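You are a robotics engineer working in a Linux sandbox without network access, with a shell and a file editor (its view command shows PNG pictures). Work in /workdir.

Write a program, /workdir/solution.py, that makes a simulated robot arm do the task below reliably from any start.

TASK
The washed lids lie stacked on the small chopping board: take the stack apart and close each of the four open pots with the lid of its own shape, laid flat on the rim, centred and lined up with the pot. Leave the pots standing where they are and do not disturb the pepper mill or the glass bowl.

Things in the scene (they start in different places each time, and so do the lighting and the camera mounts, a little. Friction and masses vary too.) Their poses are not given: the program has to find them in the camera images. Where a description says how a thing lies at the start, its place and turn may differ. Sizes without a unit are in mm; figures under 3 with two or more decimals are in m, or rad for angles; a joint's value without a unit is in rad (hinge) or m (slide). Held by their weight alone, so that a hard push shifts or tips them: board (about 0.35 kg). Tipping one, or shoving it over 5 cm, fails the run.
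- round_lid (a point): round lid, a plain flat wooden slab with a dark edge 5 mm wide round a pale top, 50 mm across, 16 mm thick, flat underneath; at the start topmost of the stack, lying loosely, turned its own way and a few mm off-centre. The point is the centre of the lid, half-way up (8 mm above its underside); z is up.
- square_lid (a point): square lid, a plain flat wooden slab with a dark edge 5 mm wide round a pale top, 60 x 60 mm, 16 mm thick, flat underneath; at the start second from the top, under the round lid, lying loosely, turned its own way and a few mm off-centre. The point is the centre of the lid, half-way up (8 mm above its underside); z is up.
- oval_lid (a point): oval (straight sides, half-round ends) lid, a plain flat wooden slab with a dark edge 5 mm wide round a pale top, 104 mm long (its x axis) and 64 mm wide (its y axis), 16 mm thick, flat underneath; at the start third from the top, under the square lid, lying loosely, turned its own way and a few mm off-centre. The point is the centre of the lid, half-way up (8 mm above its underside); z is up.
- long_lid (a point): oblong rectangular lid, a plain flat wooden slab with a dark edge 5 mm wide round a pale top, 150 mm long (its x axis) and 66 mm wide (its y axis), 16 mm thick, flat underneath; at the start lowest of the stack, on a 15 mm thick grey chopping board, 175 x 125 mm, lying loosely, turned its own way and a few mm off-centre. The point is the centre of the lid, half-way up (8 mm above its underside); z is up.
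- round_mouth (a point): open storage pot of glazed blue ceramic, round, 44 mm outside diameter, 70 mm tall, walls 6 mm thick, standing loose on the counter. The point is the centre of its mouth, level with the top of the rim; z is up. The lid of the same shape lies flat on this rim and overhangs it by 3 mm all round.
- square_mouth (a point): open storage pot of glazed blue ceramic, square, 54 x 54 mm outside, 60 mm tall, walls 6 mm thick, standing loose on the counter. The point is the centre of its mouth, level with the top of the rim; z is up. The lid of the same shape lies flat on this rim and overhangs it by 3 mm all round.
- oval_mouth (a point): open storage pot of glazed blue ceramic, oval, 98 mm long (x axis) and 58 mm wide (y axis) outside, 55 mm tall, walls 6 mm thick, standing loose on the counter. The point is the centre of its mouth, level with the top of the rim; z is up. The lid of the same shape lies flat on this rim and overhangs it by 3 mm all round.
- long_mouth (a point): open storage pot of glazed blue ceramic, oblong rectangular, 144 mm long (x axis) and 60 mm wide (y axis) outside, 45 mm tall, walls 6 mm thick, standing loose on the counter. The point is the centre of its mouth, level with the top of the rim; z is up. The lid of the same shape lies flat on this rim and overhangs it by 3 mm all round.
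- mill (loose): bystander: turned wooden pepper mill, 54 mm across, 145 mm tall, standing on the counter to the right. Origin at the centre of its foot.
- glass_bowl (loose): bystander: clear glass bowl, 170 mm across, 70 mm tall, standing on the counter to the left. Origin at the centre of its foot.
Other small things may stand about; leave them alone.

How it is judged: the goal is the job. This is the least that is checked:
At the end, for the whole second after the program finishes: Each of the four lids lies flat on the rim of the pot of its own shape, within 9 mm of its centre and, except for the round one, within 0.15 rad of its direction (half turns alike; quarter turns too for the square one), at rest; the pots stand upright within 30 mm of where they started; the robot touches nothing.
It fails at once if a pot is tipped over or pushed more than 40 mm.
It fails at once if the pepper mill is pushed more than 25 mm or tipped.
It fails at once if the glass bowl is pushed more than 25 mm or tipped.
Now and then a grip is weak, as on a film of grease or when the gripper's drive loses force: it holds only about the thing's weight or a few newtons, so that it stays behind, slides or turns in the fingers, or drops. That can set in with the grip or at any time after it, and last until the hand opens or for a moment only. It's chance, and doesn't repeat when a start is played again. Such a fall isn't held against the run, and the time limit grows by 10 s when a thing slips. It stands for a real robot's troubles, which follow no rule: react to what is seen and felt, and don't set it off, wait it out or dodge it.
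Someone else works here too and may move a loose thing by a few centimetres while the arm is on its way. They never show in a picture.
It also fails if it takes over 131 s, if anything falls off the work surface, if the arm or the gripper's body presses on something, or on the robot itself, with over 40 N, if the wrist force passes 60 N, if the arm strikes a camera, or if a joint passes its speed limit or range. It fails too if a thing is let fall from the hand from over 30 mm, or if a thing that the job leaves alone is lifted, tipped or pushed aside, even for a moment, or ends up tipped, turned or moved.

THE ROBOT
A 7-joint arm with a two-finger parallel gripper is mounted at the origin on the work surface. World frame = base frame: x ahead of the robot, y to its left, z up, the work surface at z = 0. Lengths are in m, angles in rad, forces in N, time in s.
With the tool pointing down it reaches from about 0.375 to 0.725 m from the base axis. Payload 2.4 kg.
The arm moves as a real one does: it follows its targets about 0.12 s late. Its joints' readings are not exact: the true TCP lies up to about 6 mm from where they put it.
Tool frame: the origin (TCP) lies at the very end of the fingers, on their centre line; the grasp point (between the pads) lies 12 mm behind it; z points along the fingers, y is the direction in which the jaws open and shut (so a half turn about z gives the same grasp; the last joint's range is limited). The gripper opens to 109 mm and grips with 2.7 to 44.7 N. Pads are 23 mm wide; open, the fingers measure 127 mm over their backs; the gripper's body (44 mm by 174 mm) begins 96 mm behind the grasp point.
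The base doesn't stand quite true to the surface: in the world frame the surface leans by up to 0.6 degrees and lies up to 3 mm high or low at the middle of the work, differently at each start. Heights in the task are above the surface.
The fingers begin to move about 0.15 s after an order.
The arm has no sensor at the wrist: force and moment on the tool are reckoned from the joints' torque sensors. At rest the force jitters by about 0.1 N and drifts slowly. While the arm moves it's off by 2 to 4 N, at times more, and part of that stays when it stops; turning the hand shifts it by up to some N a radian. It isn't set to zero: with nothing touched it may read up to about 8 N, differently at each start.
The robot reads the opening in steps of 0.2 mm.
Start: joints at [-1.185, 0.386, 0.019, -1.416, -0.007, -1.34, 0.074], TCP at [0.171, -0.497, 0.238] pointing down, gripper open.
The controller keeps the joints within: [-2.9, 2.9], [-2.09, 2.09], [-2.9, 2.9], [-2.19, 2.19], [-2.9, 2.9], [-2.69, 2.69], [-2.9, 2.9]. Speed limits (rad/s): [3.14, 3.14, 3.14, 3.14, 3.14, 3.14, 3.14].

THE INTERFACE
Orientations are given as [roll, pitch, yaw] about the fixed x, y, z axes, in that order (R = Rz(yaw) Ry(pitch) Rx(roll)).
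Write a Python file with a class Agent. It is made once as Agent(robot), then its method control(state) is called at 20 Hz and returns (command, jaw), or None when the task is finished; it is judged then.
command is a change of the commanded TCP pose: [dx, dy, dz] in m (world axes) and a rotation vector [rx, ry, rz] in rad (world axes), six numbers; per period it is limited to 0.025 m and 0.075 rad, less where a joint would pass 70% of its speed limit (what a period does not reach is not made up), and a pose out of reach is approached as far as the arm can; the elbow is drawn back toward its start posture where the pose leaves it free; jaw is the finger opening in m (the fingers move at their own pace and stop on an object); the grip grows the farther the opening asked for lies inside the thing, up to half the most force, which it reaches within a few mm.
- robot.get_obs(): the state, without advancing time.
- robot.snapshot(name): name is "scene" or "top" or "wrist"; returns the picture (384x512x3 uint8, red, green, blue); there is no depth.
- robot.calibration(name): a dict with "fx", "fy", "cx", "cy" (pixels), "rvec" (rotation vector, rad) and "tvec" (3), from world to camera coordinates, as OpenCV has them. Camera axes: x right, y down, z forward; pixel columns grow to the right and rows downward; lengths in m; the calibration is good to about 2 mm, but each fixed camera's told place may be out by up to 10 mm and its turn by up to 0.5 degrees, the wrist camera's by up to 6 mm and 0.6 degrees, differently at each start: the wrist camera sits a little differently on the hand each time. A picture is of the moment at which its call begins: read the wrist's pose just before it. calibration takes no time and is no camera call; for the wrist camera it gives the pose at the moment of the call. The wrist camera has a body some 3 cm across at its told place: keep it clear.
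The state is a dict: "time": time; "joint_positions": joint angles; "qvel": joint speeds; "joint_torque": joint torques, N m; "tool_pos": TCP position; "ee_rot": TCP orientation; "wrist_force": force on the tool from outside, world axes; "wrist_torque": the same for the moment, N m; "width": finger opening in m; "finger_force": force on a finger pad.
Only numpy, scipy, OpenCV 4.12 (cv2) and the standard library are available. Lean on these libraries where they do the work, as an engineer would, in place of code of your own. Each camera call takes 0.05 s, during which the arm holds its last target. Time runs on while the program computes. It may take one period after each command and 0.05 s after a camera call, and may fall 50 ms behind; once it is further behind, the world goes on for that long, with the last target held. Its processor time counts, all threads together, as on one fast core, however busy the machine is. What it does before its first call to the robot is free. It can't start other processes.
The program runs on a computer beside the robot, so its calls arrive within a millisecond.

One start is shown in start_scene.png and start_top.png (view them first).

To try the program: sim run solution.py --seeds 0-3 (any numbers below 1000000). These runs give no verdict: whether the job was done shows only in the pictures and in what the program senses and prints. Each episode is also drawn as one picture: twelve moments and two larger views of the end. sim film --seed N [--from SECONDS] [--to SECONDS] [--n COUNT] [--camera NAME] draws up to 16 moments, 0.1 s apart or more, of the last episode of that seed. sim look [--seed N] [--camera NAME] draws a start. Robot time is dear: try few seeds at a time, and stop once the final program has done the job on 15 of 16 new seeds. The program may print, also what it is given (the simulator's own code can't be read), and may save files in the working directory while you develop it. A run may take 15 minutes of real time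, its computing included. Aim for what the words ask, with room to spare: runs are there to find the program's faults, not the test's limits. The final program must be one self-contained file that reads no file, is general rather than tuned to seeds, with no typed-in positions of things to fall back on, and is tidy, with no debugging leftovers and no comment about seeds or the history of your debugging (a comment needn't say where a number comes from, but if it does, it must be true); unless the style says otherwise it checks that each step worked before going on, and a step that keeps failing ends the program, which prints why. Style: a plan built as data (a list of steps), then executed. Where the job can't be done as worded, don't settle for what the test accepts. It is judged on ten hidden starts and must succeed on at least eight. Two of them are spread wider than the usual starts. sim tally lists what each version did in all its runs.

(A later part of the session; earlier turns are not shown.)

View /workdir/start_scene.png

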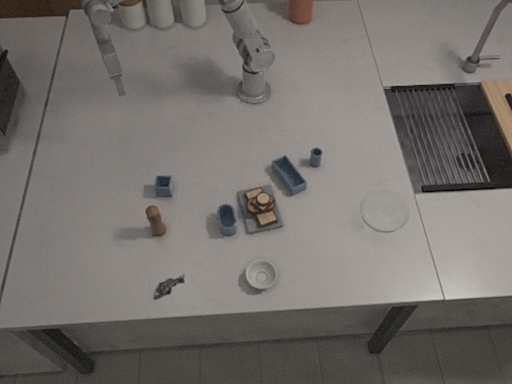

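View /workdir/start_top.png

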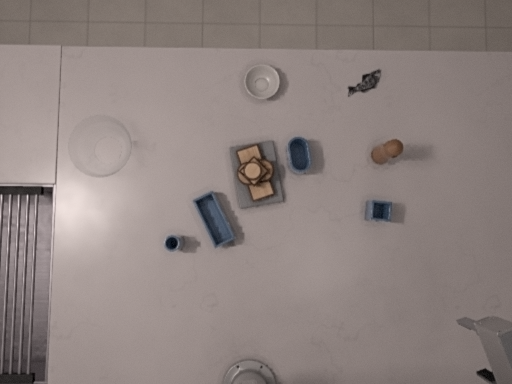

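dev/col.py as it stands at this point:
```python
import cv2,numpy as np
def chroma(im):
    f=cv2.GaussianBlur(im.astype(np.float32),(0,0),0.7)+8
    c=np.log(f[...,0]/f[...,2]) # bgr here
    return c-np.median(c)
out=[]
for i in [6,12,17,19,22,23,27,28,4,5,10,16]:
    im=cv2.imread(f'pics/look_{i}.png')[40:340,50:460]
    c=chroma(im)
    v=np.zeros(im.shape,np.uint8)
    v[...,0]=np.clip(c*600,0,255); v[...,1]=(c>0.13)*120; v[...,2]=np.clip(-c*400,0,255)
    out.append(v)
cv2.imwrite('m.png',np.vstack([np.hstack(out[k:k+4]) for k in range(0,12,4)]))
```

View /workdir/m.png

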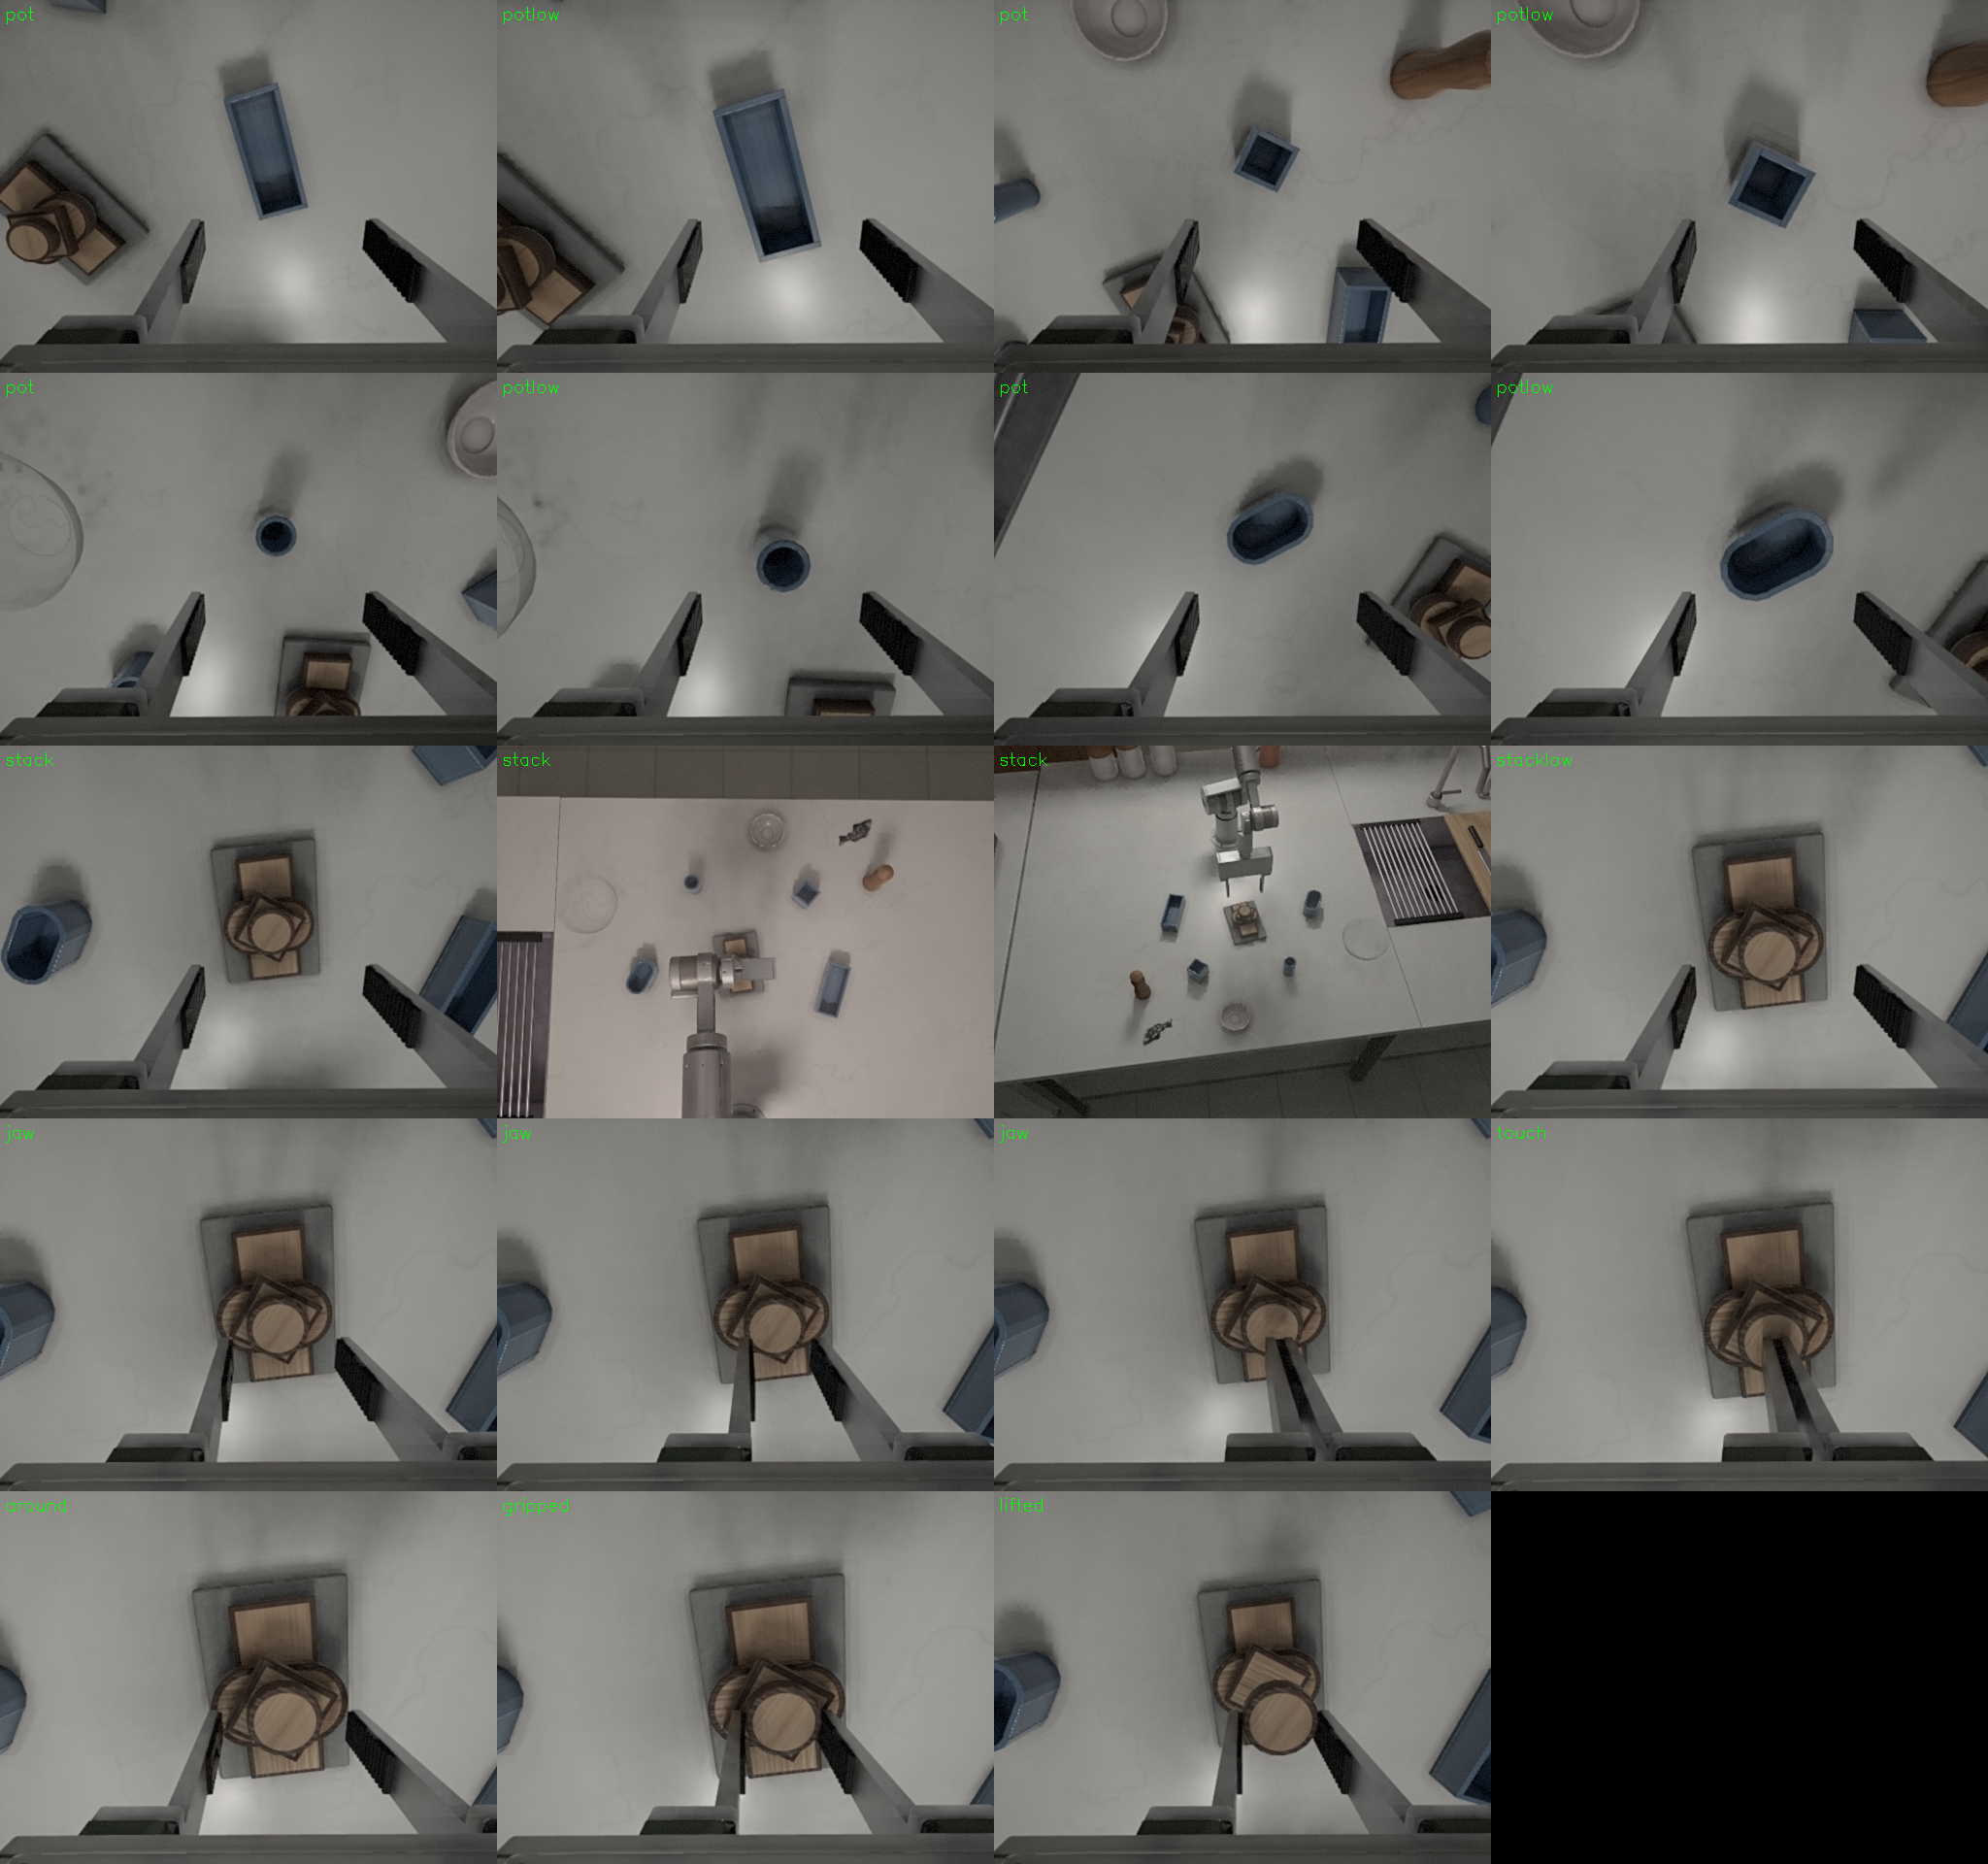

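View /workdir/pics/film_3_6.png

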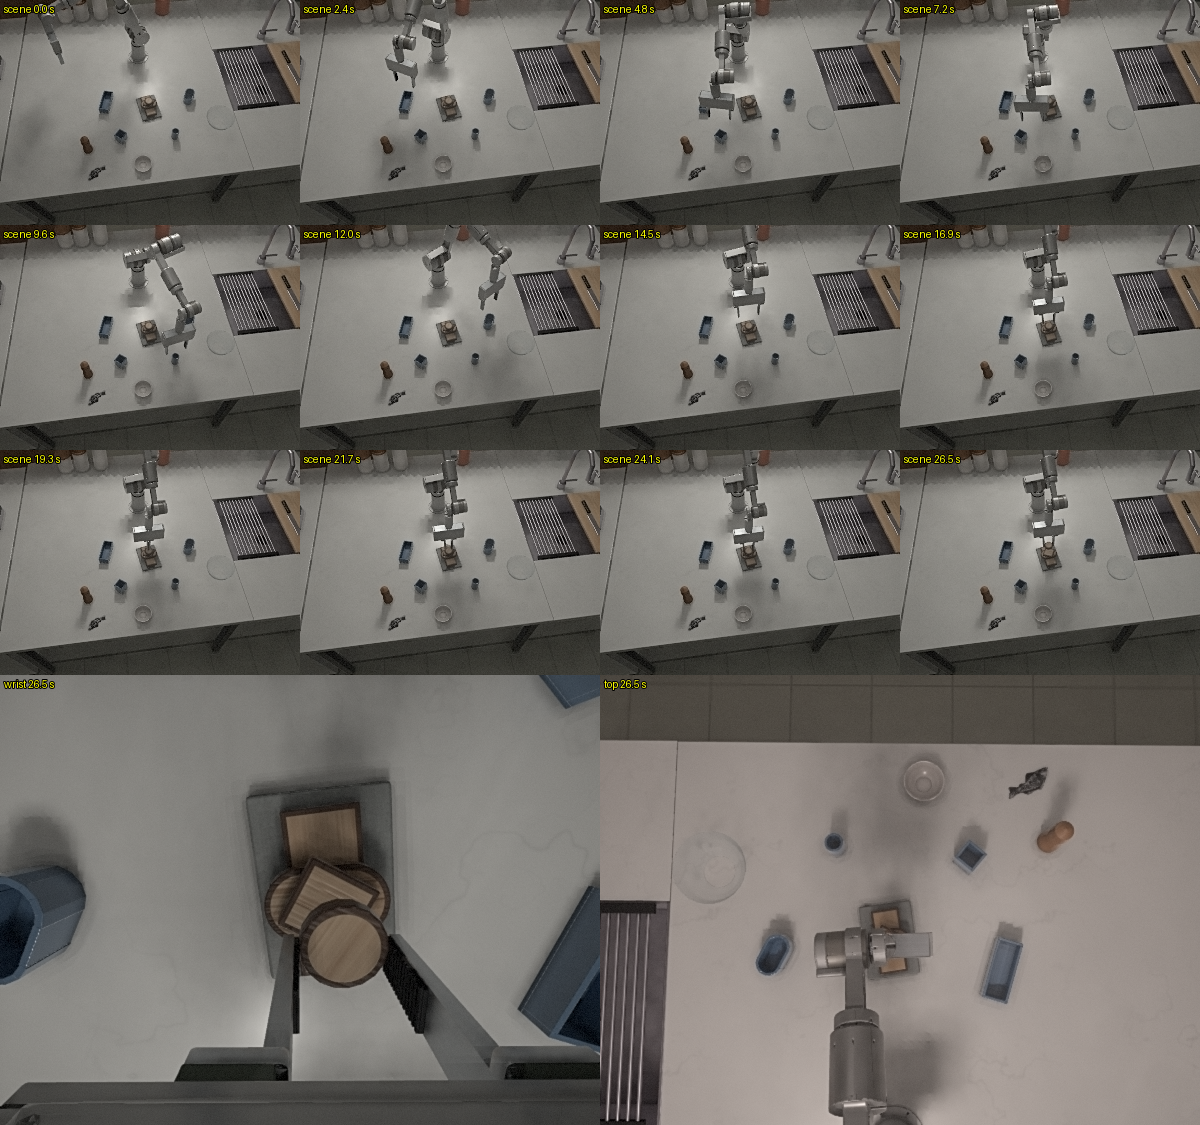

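```bash
cd /workdir; cat > dev/part_vision.py <<'E'
"""Take the stack of lids apart and close each pot with the lid of its own shape.

The top camera gives the rough layout. Everything fine is measured by fitting the known outlines
to edges in wrist pictures: the lid on the stack, the lid in the hand and the rim of its pot. Lid
and rim are seen by the same camera, so the arm's own errors largely cancel. Heights are confirmed
by touch. PLAN, near the end of the file, lists the steps; Agent executes them.

Poses of things are 4x4 matrices whose origin is the centre of the top face (or of the mouth).
Poses of the hand are [x, y, z, roll, pitch, yaw], with yaw unwrapped about the arm's bearing.
"""
from collections import Counter, namedtuple
from itertools import product

import cv2
import numpy as np
from scipy.optimize import least_squares
from scipy.spatial.transform import Rotation

cv2.setNumThreads(1)


# ---------------------------------------------------------------- geometry

def wrap(angle, period=2 * np.pi):
    return (angle + period / 2) % period - period / 2


def pose(position=(0, 0, 0), roll=0.0, pitch=0.0, yaw=0.0):
    T = np.eye(4)
    T[:3, :3] = Rotation.from_euler("xyz", [roll, pitch, yaw]).as_matrix()
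    T[:3, 3] = position
    return T


def transform(T, points):
    """Apply T to 3-d points, or to 2-d points of its own xy plane."""
    return points @ T[:3, :points.shape[-1]].T + T[:3, 3]


def yaw_of(T):
    return np.arctan2(T[1, 0], T[0, 0])


def tilt_of(T):
    return np.arccos(np.clip(T[2, 2], -1, 1))


def levelled(T):
    return pose(T[:3, 3], yaw=yaw_of(T))


def gap_between(A, B):
    """Horizontal distance between the origins of two poses."""
    return np.linalg.norm(A[:2, 3] - B[:2, 3])


class Shape:
    """An upright prism whose outline is a rectangle with rounded corners."""

    def __init__(self, length, width, height, rounded=False):
        self.length, self.width, self.height = length, width, height
        self.half = np.array([length, width]) / 2
        self.radius = width / 2 if rounded else 0.0
        self.circular = rounded and length == width
        self.period = np.pi / 2 if length == width else np.pi

    def distance(self, xy):
        """Signed distance of points from the outline, negative inside."""
        q = np.abs(xy[..., :2]) - self.half + self.radius
        return np.linalg.norm(np.maximum(q, 0), axis=-1) + np.minimum(q.max(-1), 0) - self.radius

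    def outline(self, inset=0.0, step=0.003):
        """Points along the outline, moved in by inset, and their outward normals."""
        radius = max(self.radius - inset, 0.0)
        core = self.half - inset - radius
        points, normals = [], []
        for k in range(4):
            angle = k * np.pi / 2
            normal = np.array([np.cos(angle), np.sin(angle)])
            along = np.array([-normal[1], normal[0]])
            out, side = core[k % 2], core[1 - k % 2]
            for u in np.linspace(-side, side, round(2 * side / step) + 2)[1:-1]:
                points.append(normal * (out + radius) + along * u)
                normals.append(normal)
            for a in np.linspace(0, np.pi / 2, round(radius * np.pi / 2 / step), endpoint=False):
                ray = normal * np.cos(a) + along * np.sin(a)
                points.append(normal * out + along * side + ray * radius)
                normals.append(ray)
        return np.array(points), np.array(normals)


LID_THICKNESS = 0.016
LIDS = {  # from the top of the stack down
    "round": Shape(0.050, 0.050, LID_THICKNESS, rounded=True),
    "square": Shape(0.060, 0.060, LID_THICKNESS),
    "oval": Shape(0.104, 0.064, LID_THICKNESS, rounded=True),
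    "long": Shape(0.150, 0.066, LID_THICKNESS),
}
POTS = {
    "round": Shape(0.044, 0.044, 0.070, rounded=True),
    "square": Shape(0.054, 0.054, 0.060),
    "oval": Shape(0.098, 0.058, 0.055, rounded=True),
    "long": Shape(0.144, 0.060, 0.045),
}
BOARD = Shape(0.175, 0.125, 0.015)
MILL = Shape(0.054, 0.054, 0.145, rounded=True)
STACK_HEIGHT = BOARD.height + len(LIDS) * LID_THICKNESS


# ---------------------------------------------------------------- vision

# An edge runs `inset` inside the outline. Across it `channel` is higher on the inside (sign +1) or
# lower (-1), by `contrast` or more, and it counts only where the picture has the given `colour`.
Edge = namedtuple("Edge", "inset channel sign contrast colour")
LID_EDGES = [Edge(0.005, "light", +1, 0.15, "wood")]
POT_EDGES = [Edge(0.0, "blueness", +1, 0.05, "blue"), Edge(0.006, "light", -1, 0.12, "blue")]
BOARD_EDGES = [Edge(0.0, "light", -1, 0.10, "any")]
FAR_POT_EDGES = [Edge(0.0, "blueness", +1, 0.05, "blue")]
FAR_LID_EDGES = [Edge(0.0, "blueness", -1, 0.10, "wood")]

# A measured pose, and the share of the model's edges that the picture bears out.
Fit = namedtuple("Fit", "pose support")


class View:
    """One picture with its camera; `shift` corrects the camera's told place."""

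    def __init__(self, image, calibration, shift=(0, 0, 0)):
        c = calibration
        self.K = np.array([[c["fx"], 0, c["cx"]], [0, c["fy"], c["cy"]], [0, 0, 1]])
        self.R = Rotation.from_rotvec(np.ravel(c["rvec"])).as_matrix()
        self.origin = -self.R.T @ np.ravel(c["tvec"]) + shift
        rgb = cv2.GaussianBlur(image.astype(np.float32), (0, 0), 0.7) + 8
        blueness = np.log(rgb[..., 2] / rgb[..., 0])
        blueness -= np.median(blueness[::4, ::4])
        smooth = cv2.GaussianBlur(blueness, (0, 0), 1.0)
        self.channels = {"blueness": blueness, "light": np.log(rgb.mean(2))}
        self.masks = {"blue": smooth > 0.06, "wood": smooth < -0.13, "any": np.ones_like(smooth, bool)}
        self.gates = {name: cv2.dilate(mask.astype(np.float32), np.ones((5, 5)))
                      for name, mask in self.masks.items()}

    def project(self, points):
        p = (points - self.origin) @ (self.K @ self.R).T
        return p[..., :2] / p[..., 2:]

    def sample(self, picture, points, border=cv2.BORDER_CONSTANT):
        """The picture's values at a 2-d array of world points."""
        uv = self.project(points).astype(np.float32)
        return cv2.remap(picture.astype(np.float32, copy=False), uv, None, cv2.INTER_LINEAR,
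                         borderMode=border)

    def blobs(self, colour, height, min_pixels):
        """Centres, taken to lie at `height`, of the patches of a colour, largest first."""
        _, _, stats, centres = cv2.connectedComponentsWithStats(self.masks[colour].astype(np.uint8))
        found = []
        for i in 1 + np.argsort(-stats[1:, cv2.CC_STAT_AREA]):
            if stats[i, cv2.CC_STAT_AREA] >= min_pixels:
                ray = self.R.T @ np.linalg.solve(self.K, [*centres[i], 1])
                found.append(self.origin + ray * (height - self.origin[2]) / ray[2])
        return found


def grid(half, cell):
    """A regular array of 2-d points covering +-half, symmetric about the origin."""
    nx, ny = np.ceil(np.broadcast_to(half, 2) / cell).astype(int)
    return np.stack(np.meshgrid(np.arange(-nx, nx + 1), np.arange(-ny, ny + 1)), -1) * cell


def search(view, shape, edges, guess, reach, turn=np.pi, cell=0.002, allowed=None):
    """Slide and turn the outline in the plane of `guess`; return where it best meets the edges."""
    margin = np.linalg.norm(shape.half) + 2 * cell
    stencil = grid(margin, cell)
    pad = len(stencil) // 2
    plane = transform(guess, grid(np.add(reach, pad * cell), cell))
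    fields = []
    for edge in edges:
        flat = view.sample(view.channels[edge.channel], plane, cv2.BORDER_REPLICATE)
        slope = np.dstack([cv2.Sobel(flat, cv2.CV_32F, 1, 0), cv2.Sobel(flat, cv2.CV_32F, 0, 1)]) / 4
        gain = view.sample(view.gates[edge.colour], plane) / (np.linalg.norm(slope, axis=2) + edge.contrast)
        fields.append(-edge.sign * slope * gain[..., None])
    centres = plane[pad:-pad, pad:-pad]
    penalty = 0 if allowed is None else ~allowed(centres)
    turn = 0.0 if shape.circular else min(turn, shape.period / 2)
    outlines = [shape.outline(edge.inset, cell) for edge in edges]
    best = Fit(guess, -np.inf)
    for yaw in np.linspace(-turn, turn, 1 + 2 * int(np.ceil(turn * margin / (2 * cell)))):
        spin = pose(yaw=yaw)[:2, :2]
        score = 0
        for field, (points, normals) in zip(fields, outlines):
            template = np.zeros(stencil.shape, np.float32)
            col, row = np.rint(points @ spin.T / cell).astype(int).T + pad
            np.add.at(template, (row, col), normals @ spin.T / len(points))
            score = score + cv2.matchTemplate(field, template, cv2.TM_CCORR) / len(edges)
        _, peak, _, (col, row) = cv2.minMaxLoc(score - penalty)
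        if peak > best.support:
            T = guess @ pose(yaw=yaw)
            T[:3, 3] = centres[row, col]
            best = Fit(T, peak)
    return best


def edge_points(view, T, edge, points, normals, span):
    """World points, in the plane of T, of the clearest edge within `span` of each outline point."""
    step, half_width = 0.00025, 4
    offsets = np.arange(-round(span / step) - half_width, round(span / step) + half_width + 1) * step
    across = transform(T, points[:, None] + normals[:, None] * offsets[:, None])
    profile = view.sample(view.channels[edge.channel], across, cv2.BORDER_REPLICATE)
    inner, outer = np.s_[:, :-2 * half_width], np.s_[:, 2 * half_width:]
    middle = np.s_[:, half_width:-half_width]
    fall = edge.sign * (profile[inner] - profile[outer])
    strength = edge.sign * (np.exp(profile[inner]) - np.exp(profile[outer]))
    strength *= view.sample(view.gates[edge.colour], across)[middle]
    rows, best = np.arange(len(points)), strength.argmax(1)
    clear = (fall[rows, best] > edge.contrast) & (strength[rows, best] > 0)
    clear &= (best > 0) & (best < strength.shape[1] - 1)
    return across[middle][rows, best][clear]


def refine(views, shape, edges, start, height_doubt=0.005, tilt_doubt=0.01):
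    """Least-squares pose from the edges near `start`, with priors on its height and tilt."""
    outlines = [shape.outline(edge.inset) for edge in edges]
    doubt = np.array([0.05, 0.05, height_doubt, tilt_doubt, tilt_doubt, 0.5])
    noise = 0.0005

    def moved(x):
        return start @ pose(x[:3] * doubt[:3], *(x[3:] * doubt[3:]))

    def misfit(x):
        inverse = np.linalg.inv(moved(x))
        eye, seen = transform(inverse, origins), transform(inverse, targets)
        hit = eye + (seen - eye) * (eye[:, 2] / (eye[:, 2] - seen[:, 2]))[:, None]
        return (shape.distance(hit) + insets) / noise

    def residuals(x):
        r = misfit(x)
        return np.r_[np.sign(r) * np.sqrt(np.log1p(r ** 2)), x]

    x = np.zeros(6)
    for span in (0.005, 0.004, 0.003, 0.002):
        found = [(edge_points(view, moved(x), edge, *outline, span), view.origin, edge.inset)
                 for view in views for edge, outline in zip(edges, outlines)]
        targets = np.vstack([p for p, _, _ in found])
        if len(targets) < 12:
            return Fit(start, 0.0)
        origins = np.vstack([np.broadcast_to(origin, p.shape) for p, origin, _ in found])
        insets = np.concatenate([np.full(len(p), inset) for p, _, inset in found])
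        x = least_squares(residuals, x, method="lm", max_nfev=70, ftol=1e-3).x
    total = len(views) * sum(len(points) for points, _ in outlines)
    return Fit(moved(x), np.sum(np.abs(misfit(x)) < 2) / total)
E
cat > dev/t1.py <<'E'
import sys,pickle,glob,time; sys.path.insert(0,'dev')
from part_vision import *
np.set_printoptions(precision=1,suppress=True)
def draw(im,v,T,sh,insets,col=(0,255,0),k=1):
    for i in insets:
        for u in v.project(transform(T,sh.outline(i)[0])): cv2.circle(im,tuple(np.rint((u+.5)*k-.5).astype(int)),0 if k==1 else 1,col,-1)
if __name__=='__main__':
  D=pickle.load(open('data/c_392789030.pkl','rb'))
  names=['long','square','round','oval']; out=[]
  for k,(l,n,st,c,im) in enumerate(D):
    if n!='wrist' or l=='start': continue
    t=time.process_time(); v=View(im,c); t1=time.process_time()
    if l.startswith('pot'): sh=POTS[names[(k-3)//2]]; E=POT_EDGES; z=sh.height
    else: sh=LIDS['round']; E=LID_EDGES; z=0.083 if l!='lifted' else st['tool_pos'][2]+.012
    f=search(v,sh,E,pose([*st['tool_pos'][:2],z]),0.06); t2=time.process_time()
    g=refine([v],sh,E,f.pose,0.01); t3=time.process_time()
    h=refine([v],sh,E,f.pose,0.01,0.3)
    print(l,'%.2f %.2f'%(f.support,g.support),g.pose[:3,3]*1000,'%.3f'%yaw_of(g.pose),'tilt %.3f'%tilt_of(h.pose),'t %.3f %.3f %.3f'%(t1-t,t2-t1,t3-t2))
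    o=cv2.resize(im[...,::-1],None,fx=3,fy=3,interpolation=cv2.INTER_CUBIC); draw(o,v,g.pose,sh,[e.inset for e in E],k=3)
    u=(v.project(g.pose[:3,3])*3).astype(int); out.append(cv2.getRectSubPix(o,(400,560),tuple(map(float,u))))
  cv2.imwrite('m.png',np.vstack([np.hstack(out[k:k+5]) for k in (0,5,12)]))
  # top survey
  c=[d for d in D if d[1]=='top'][0][3]; out=[]
  for i in [1,2,3,4,5,6]+list(range(9,33)):
    im=cv2.imread(f'pics/look_{i}.png'); v=View(im[...,::-1],c); t=time.process_time(); taken=[]; s=[]
    for n in ['long','oval','square','round']:
        def allowed(p):
            ok=np.ones(p.shape[:2],bool)
            for sh,T in taken: ok&=sh.distance(transform(np.linalg.inv(T),p))>0.015
            return ok
        f=search(v,POTS[n],FAR_POT_EDGES,pose([.5,0,POTS[n].height]),(.3,.52),cell=.004,allowed=allowed); taken.append((POTS[n],f.pose)); s.append(f.support)
        draw(im,v,f.pose,POTS[n],[0])
    f=search(v,LIDS['long'],FAR_LID_EDGES,pose([.5,0,.031]),(.3,.52),cell=.004); s.append(f.support); draw(im,v,f.pose,LIDS['long'],[0],(0,0,255))
    m=[b for b in v.blobs('wood',.075,100) if .15<b[0]<.9 and abs(b[1])<.6 and np.linalg.norm(b[:2]-f.pose[:2,3])>.06]
    print(i,np.array(s)*100,'%.2f'%(time.process_time()-t),[np.round(b*1000) for b in m],[int(1000*np.linalg.norm(m[0][:2]-T[:2,3])) for T in [f.pose]+[T for _,T in taken]] if m else None, [int(1000*np.hypot(*T[:2,3])) for _,T in taken]); out.append(im[60:310,70:440])
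  cv2.imwrite('m2.png',np.vstack([np.hstack(out[k:k+5]) for k in range(0,30,5)]))
E
OMP_NUM_THREADS=1 python3 dev/t1.py
```

View /workdir/m.png

View /workdir/m2.png

```text
pot 0.74 0.95 [ 391.3 -251.7   50.1] -0.288 tilt 0.047 t 0.010 0.255 0.021
potlow 0.73 0.94 [ 390.9 -251.9   51.6] -0.290 tilt 0.052 t 0.008 0.264 0.018
pot 0.81 0.98 [ 656.  -178.3   62. ] -0.704 tilt 0.027 t 0.006 0.053 0.015
potlow 0.82 1.00 [ 655.6 -178.7   63.4] -0.700 tilt 0.007 t 0.006 0.053 0.014
pot 0.83 0.74 [683.7 138.3  59.7] -0.000 tilt 0.026 t 0.006 0.006 0.022
potlow 0.84 0.80 [683.6 138.   66. ] 0.000 tilt 0.027 t 0.006 0.006 0.013
pot 0.77 0.95 [425.5 279.5  61.8] -0.470 tilt 0.050 t 0.006 0.158 0.018
potlow 0.76 0.99 [425.7 279.4  63.2] -0.464 tilt 0.062 t 0.006 0.157 0.017
stack 0.80 1.00 [457.2  14.8  89.7] -0.000 tilt 0.012 t 0.006 0.003 0.010
stacklow 0.77 1.00 [457.1  14.4  88.7] 0.000 tilt 0.012 t 0.006 0.003 0.010
jaw 0.79 1.00 [457.1  14.4  88.7] -0.000 tilt 0.002 t 0.005 0.003 0.010
jaw 0.79 1.00 [457.   14.4  88.7] -0.000 tilt 0.012 t 0.006 0.003 0.010
jaw 0.60 0.80 [457.2  14.4  89. ] -0.000 tilt 0.019 t 0.006 0.003 0.010
touch 0.59 0.75 [457.2  14.2  88.8] -0.000 tilt 0.025 t 0.006 0.003 0.011
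around 0.77 1.00 [457.   14.2  88.6] -0.000 tilt 0.008 t 0.006 0.003 0.011
gripped 0.78 1.00 [457.1  13.1  88.5] -0.000 tilt 0.005 t 0.006 0.004 0.011
lifted 0.78 1.00 [456.7  13.  146.6] 0.000 tilt 0.011 t 0.006 0.004 0.011
1 [70.  73.7 74.1 72.2 55.1] 0.59 [array([ 674., -345.,   75.])] [373, 142, 257, 715, 268] [717, 501, 509, 531]
2 [78.  79.9 75.7 76.3 56.6] 0.58 [array([ 685., -414.,   75.])] [243, 366, 430, 675, 584] [473, 600, 540, 437]
3 [73.5 77.5 71.  72.7 55. ] 0.59 [array([ 646., -410.,   75.])] [234, 428, 372, 583, 532] [460, 609, 701, 555]
4 [75.3 77.5 75.4 70.5 55. ] 0.60 [array([ 599., -398.,   75.])] [342, 558, 92, 709, 409] [605, 626, 540, 432]
5 [76.8 79.6 75.2 77.3 54.1] 0.59 [array([ 623., -419.,   75.])] [414, 735, 300, 127, 507] [509, 724, 644, 610]
6 [68.4 73.6 61.1 64.  48.7] 0.60 [array([ 699., -367.,   75.])] [450, 329, 704, 200, 511] [463, 504, 674, 695]
9 [78.6 78.3 75.9 76.9 53. ] 0.60 [array([ 678., -472.,   75.])] [717, 524, 540, 305, 222] [448, 711, 625, 604]
10 [76.8 79.3 73.4 74.7 49.8] 0.58 [array([ 613., -385.,   75.])] [300, 374, 575, 301, 408] [443, 444, 690, 664]
11 [77.  78.2 73.4 75.  50.9] 0.59 [array([ 611., -385.,   75.])] [415, 580, 292, 681, 201] [698, 662, 538, 550]
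12 [69.6 71.  65.  63.1 52.6] 0.60 [array([ 611., -365.,   75.])] [212, 450, 544, 174, 580] [476, 743, 555, 487]
13 [78.4 78.3 75.4 73.5 60.2] 0.58 [array([ 643., -458.,   75.])] [599, 295, 216, 666, 355] [494, 655, 646, 556]
14 [77.7 79.2 72.6 74.  51. ] 0.61 [array([ 656., -384.,   75.])] [291, 479, 495, 768, 244] [721, 557, 501, 572]
15 [74.6 73.6 70.9 69.9 48.9] 0.58 [array([ 617., -397.,   75.])] [300, 174, 547, 380, 483] [568, 452, 724, 720]
16 [74.6 76.2 72.6 72.6 48.1] 0.57 [array([ 700., -394.,   75.])] [513, 426, 302, 236, 704] [488, 690, 583, 629]
17 [69.1 66.7 63.8 63.4 44.9] 0.59 [array([ 608., -384.,   75.])] [501, 494, 211, 629, 242] [443, 620, 576, 523]
18 [77.2 78.4 72.5 68.3 58. ] 0.58 [array([ 598., -423.,   75.])] [570, 450, 780, 380, 245] [424, 458, 565, 501]
19 [75.1 74.6 69.7 69.9 47.1] 0.59 [array([ 624., -424.,   75.])] [404, 225, 468, 631, 218] [632, 444, 592, 542]
20 [74.3 75.8 74.  72.5 54. ] 0.58 [array([ 592., -447.,   75.])] [540, 634, 261, 492, 363] [551, 542, 517, 657]
21 [75.2 74.2 74.5 70.8 50. ] 0.58 [array([ 638., -399.,   75.])] [187, 443, 761, 335, 492] [532, 599, 663, 599]
22 [78.7 80.1 75.5 57.  46.6] 0.60 [array([ 673., -376.,   75.])] [212, 548, 467, 576, 292] [693, 577, 456, 478]
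23 [70.4 72.7 75.9 68.3 51. ] 0.60 [array([ 657., -352.,   75.])] [198, 545, 418, 284, 659] [585, 521, 463, 557]
24 [76.7 78.6 72.1 77.3 45.2] 0.59 [array([ 616., -431.,   75.])] [276, 516, 601, 502, 249] [505, 584, 679, 551]
25 [74.  74.8 74.3 73.7 54.2] 0.59 [array([ 632., -428.,   75.])] [453, 268, 192, 582, 643] [499, 713, 704, 602]
26 [68.6 73.4 64.4 74.6 52.5] 0.60 [array([ 643., -371.,   75.])] [315, 688, 536, 238, 151] [471, 633, 516, 622]
27 [69.7 70.1 63.3 60.8 45.2] 0.62 [array([ 686., -385.,   75.])] [255, 442, 502, 691, 197] [540, 725, 459, 697]
28 [72.3 76.2 68.1 67.1 50.1] 0.63 [array([ 672., -449.,   75.])] [143, 617, 750, 406, 546] [673, 509, 641, 488]
29 [77.2 77.9 73.5 73.2 59.2] 0.61 [array([ 629., -389.,   75.])] [349, 284, 193, 516, 684] [454, 669, 703, 441]
30 [72.8 79.1 73.8 74.8 48.7] 0.61 [array([ 601., -414.,   75.])] [370, 598, 304, 722, 450] [642, 466, 476, 468]
31 [78.  77.9 75.3 77.1 49.1] 0.61 [array([ 672., -405.,   75.])] [347, 331, 464, 697, 225] [716, 658, 460, 575]
32 [72.9 79.4 66.8 75.1 48.7] 0.58 [array([ 651., -412.,   75.])] [418, 472, 308, 625, 248] [634, 466, 580, 695]
```

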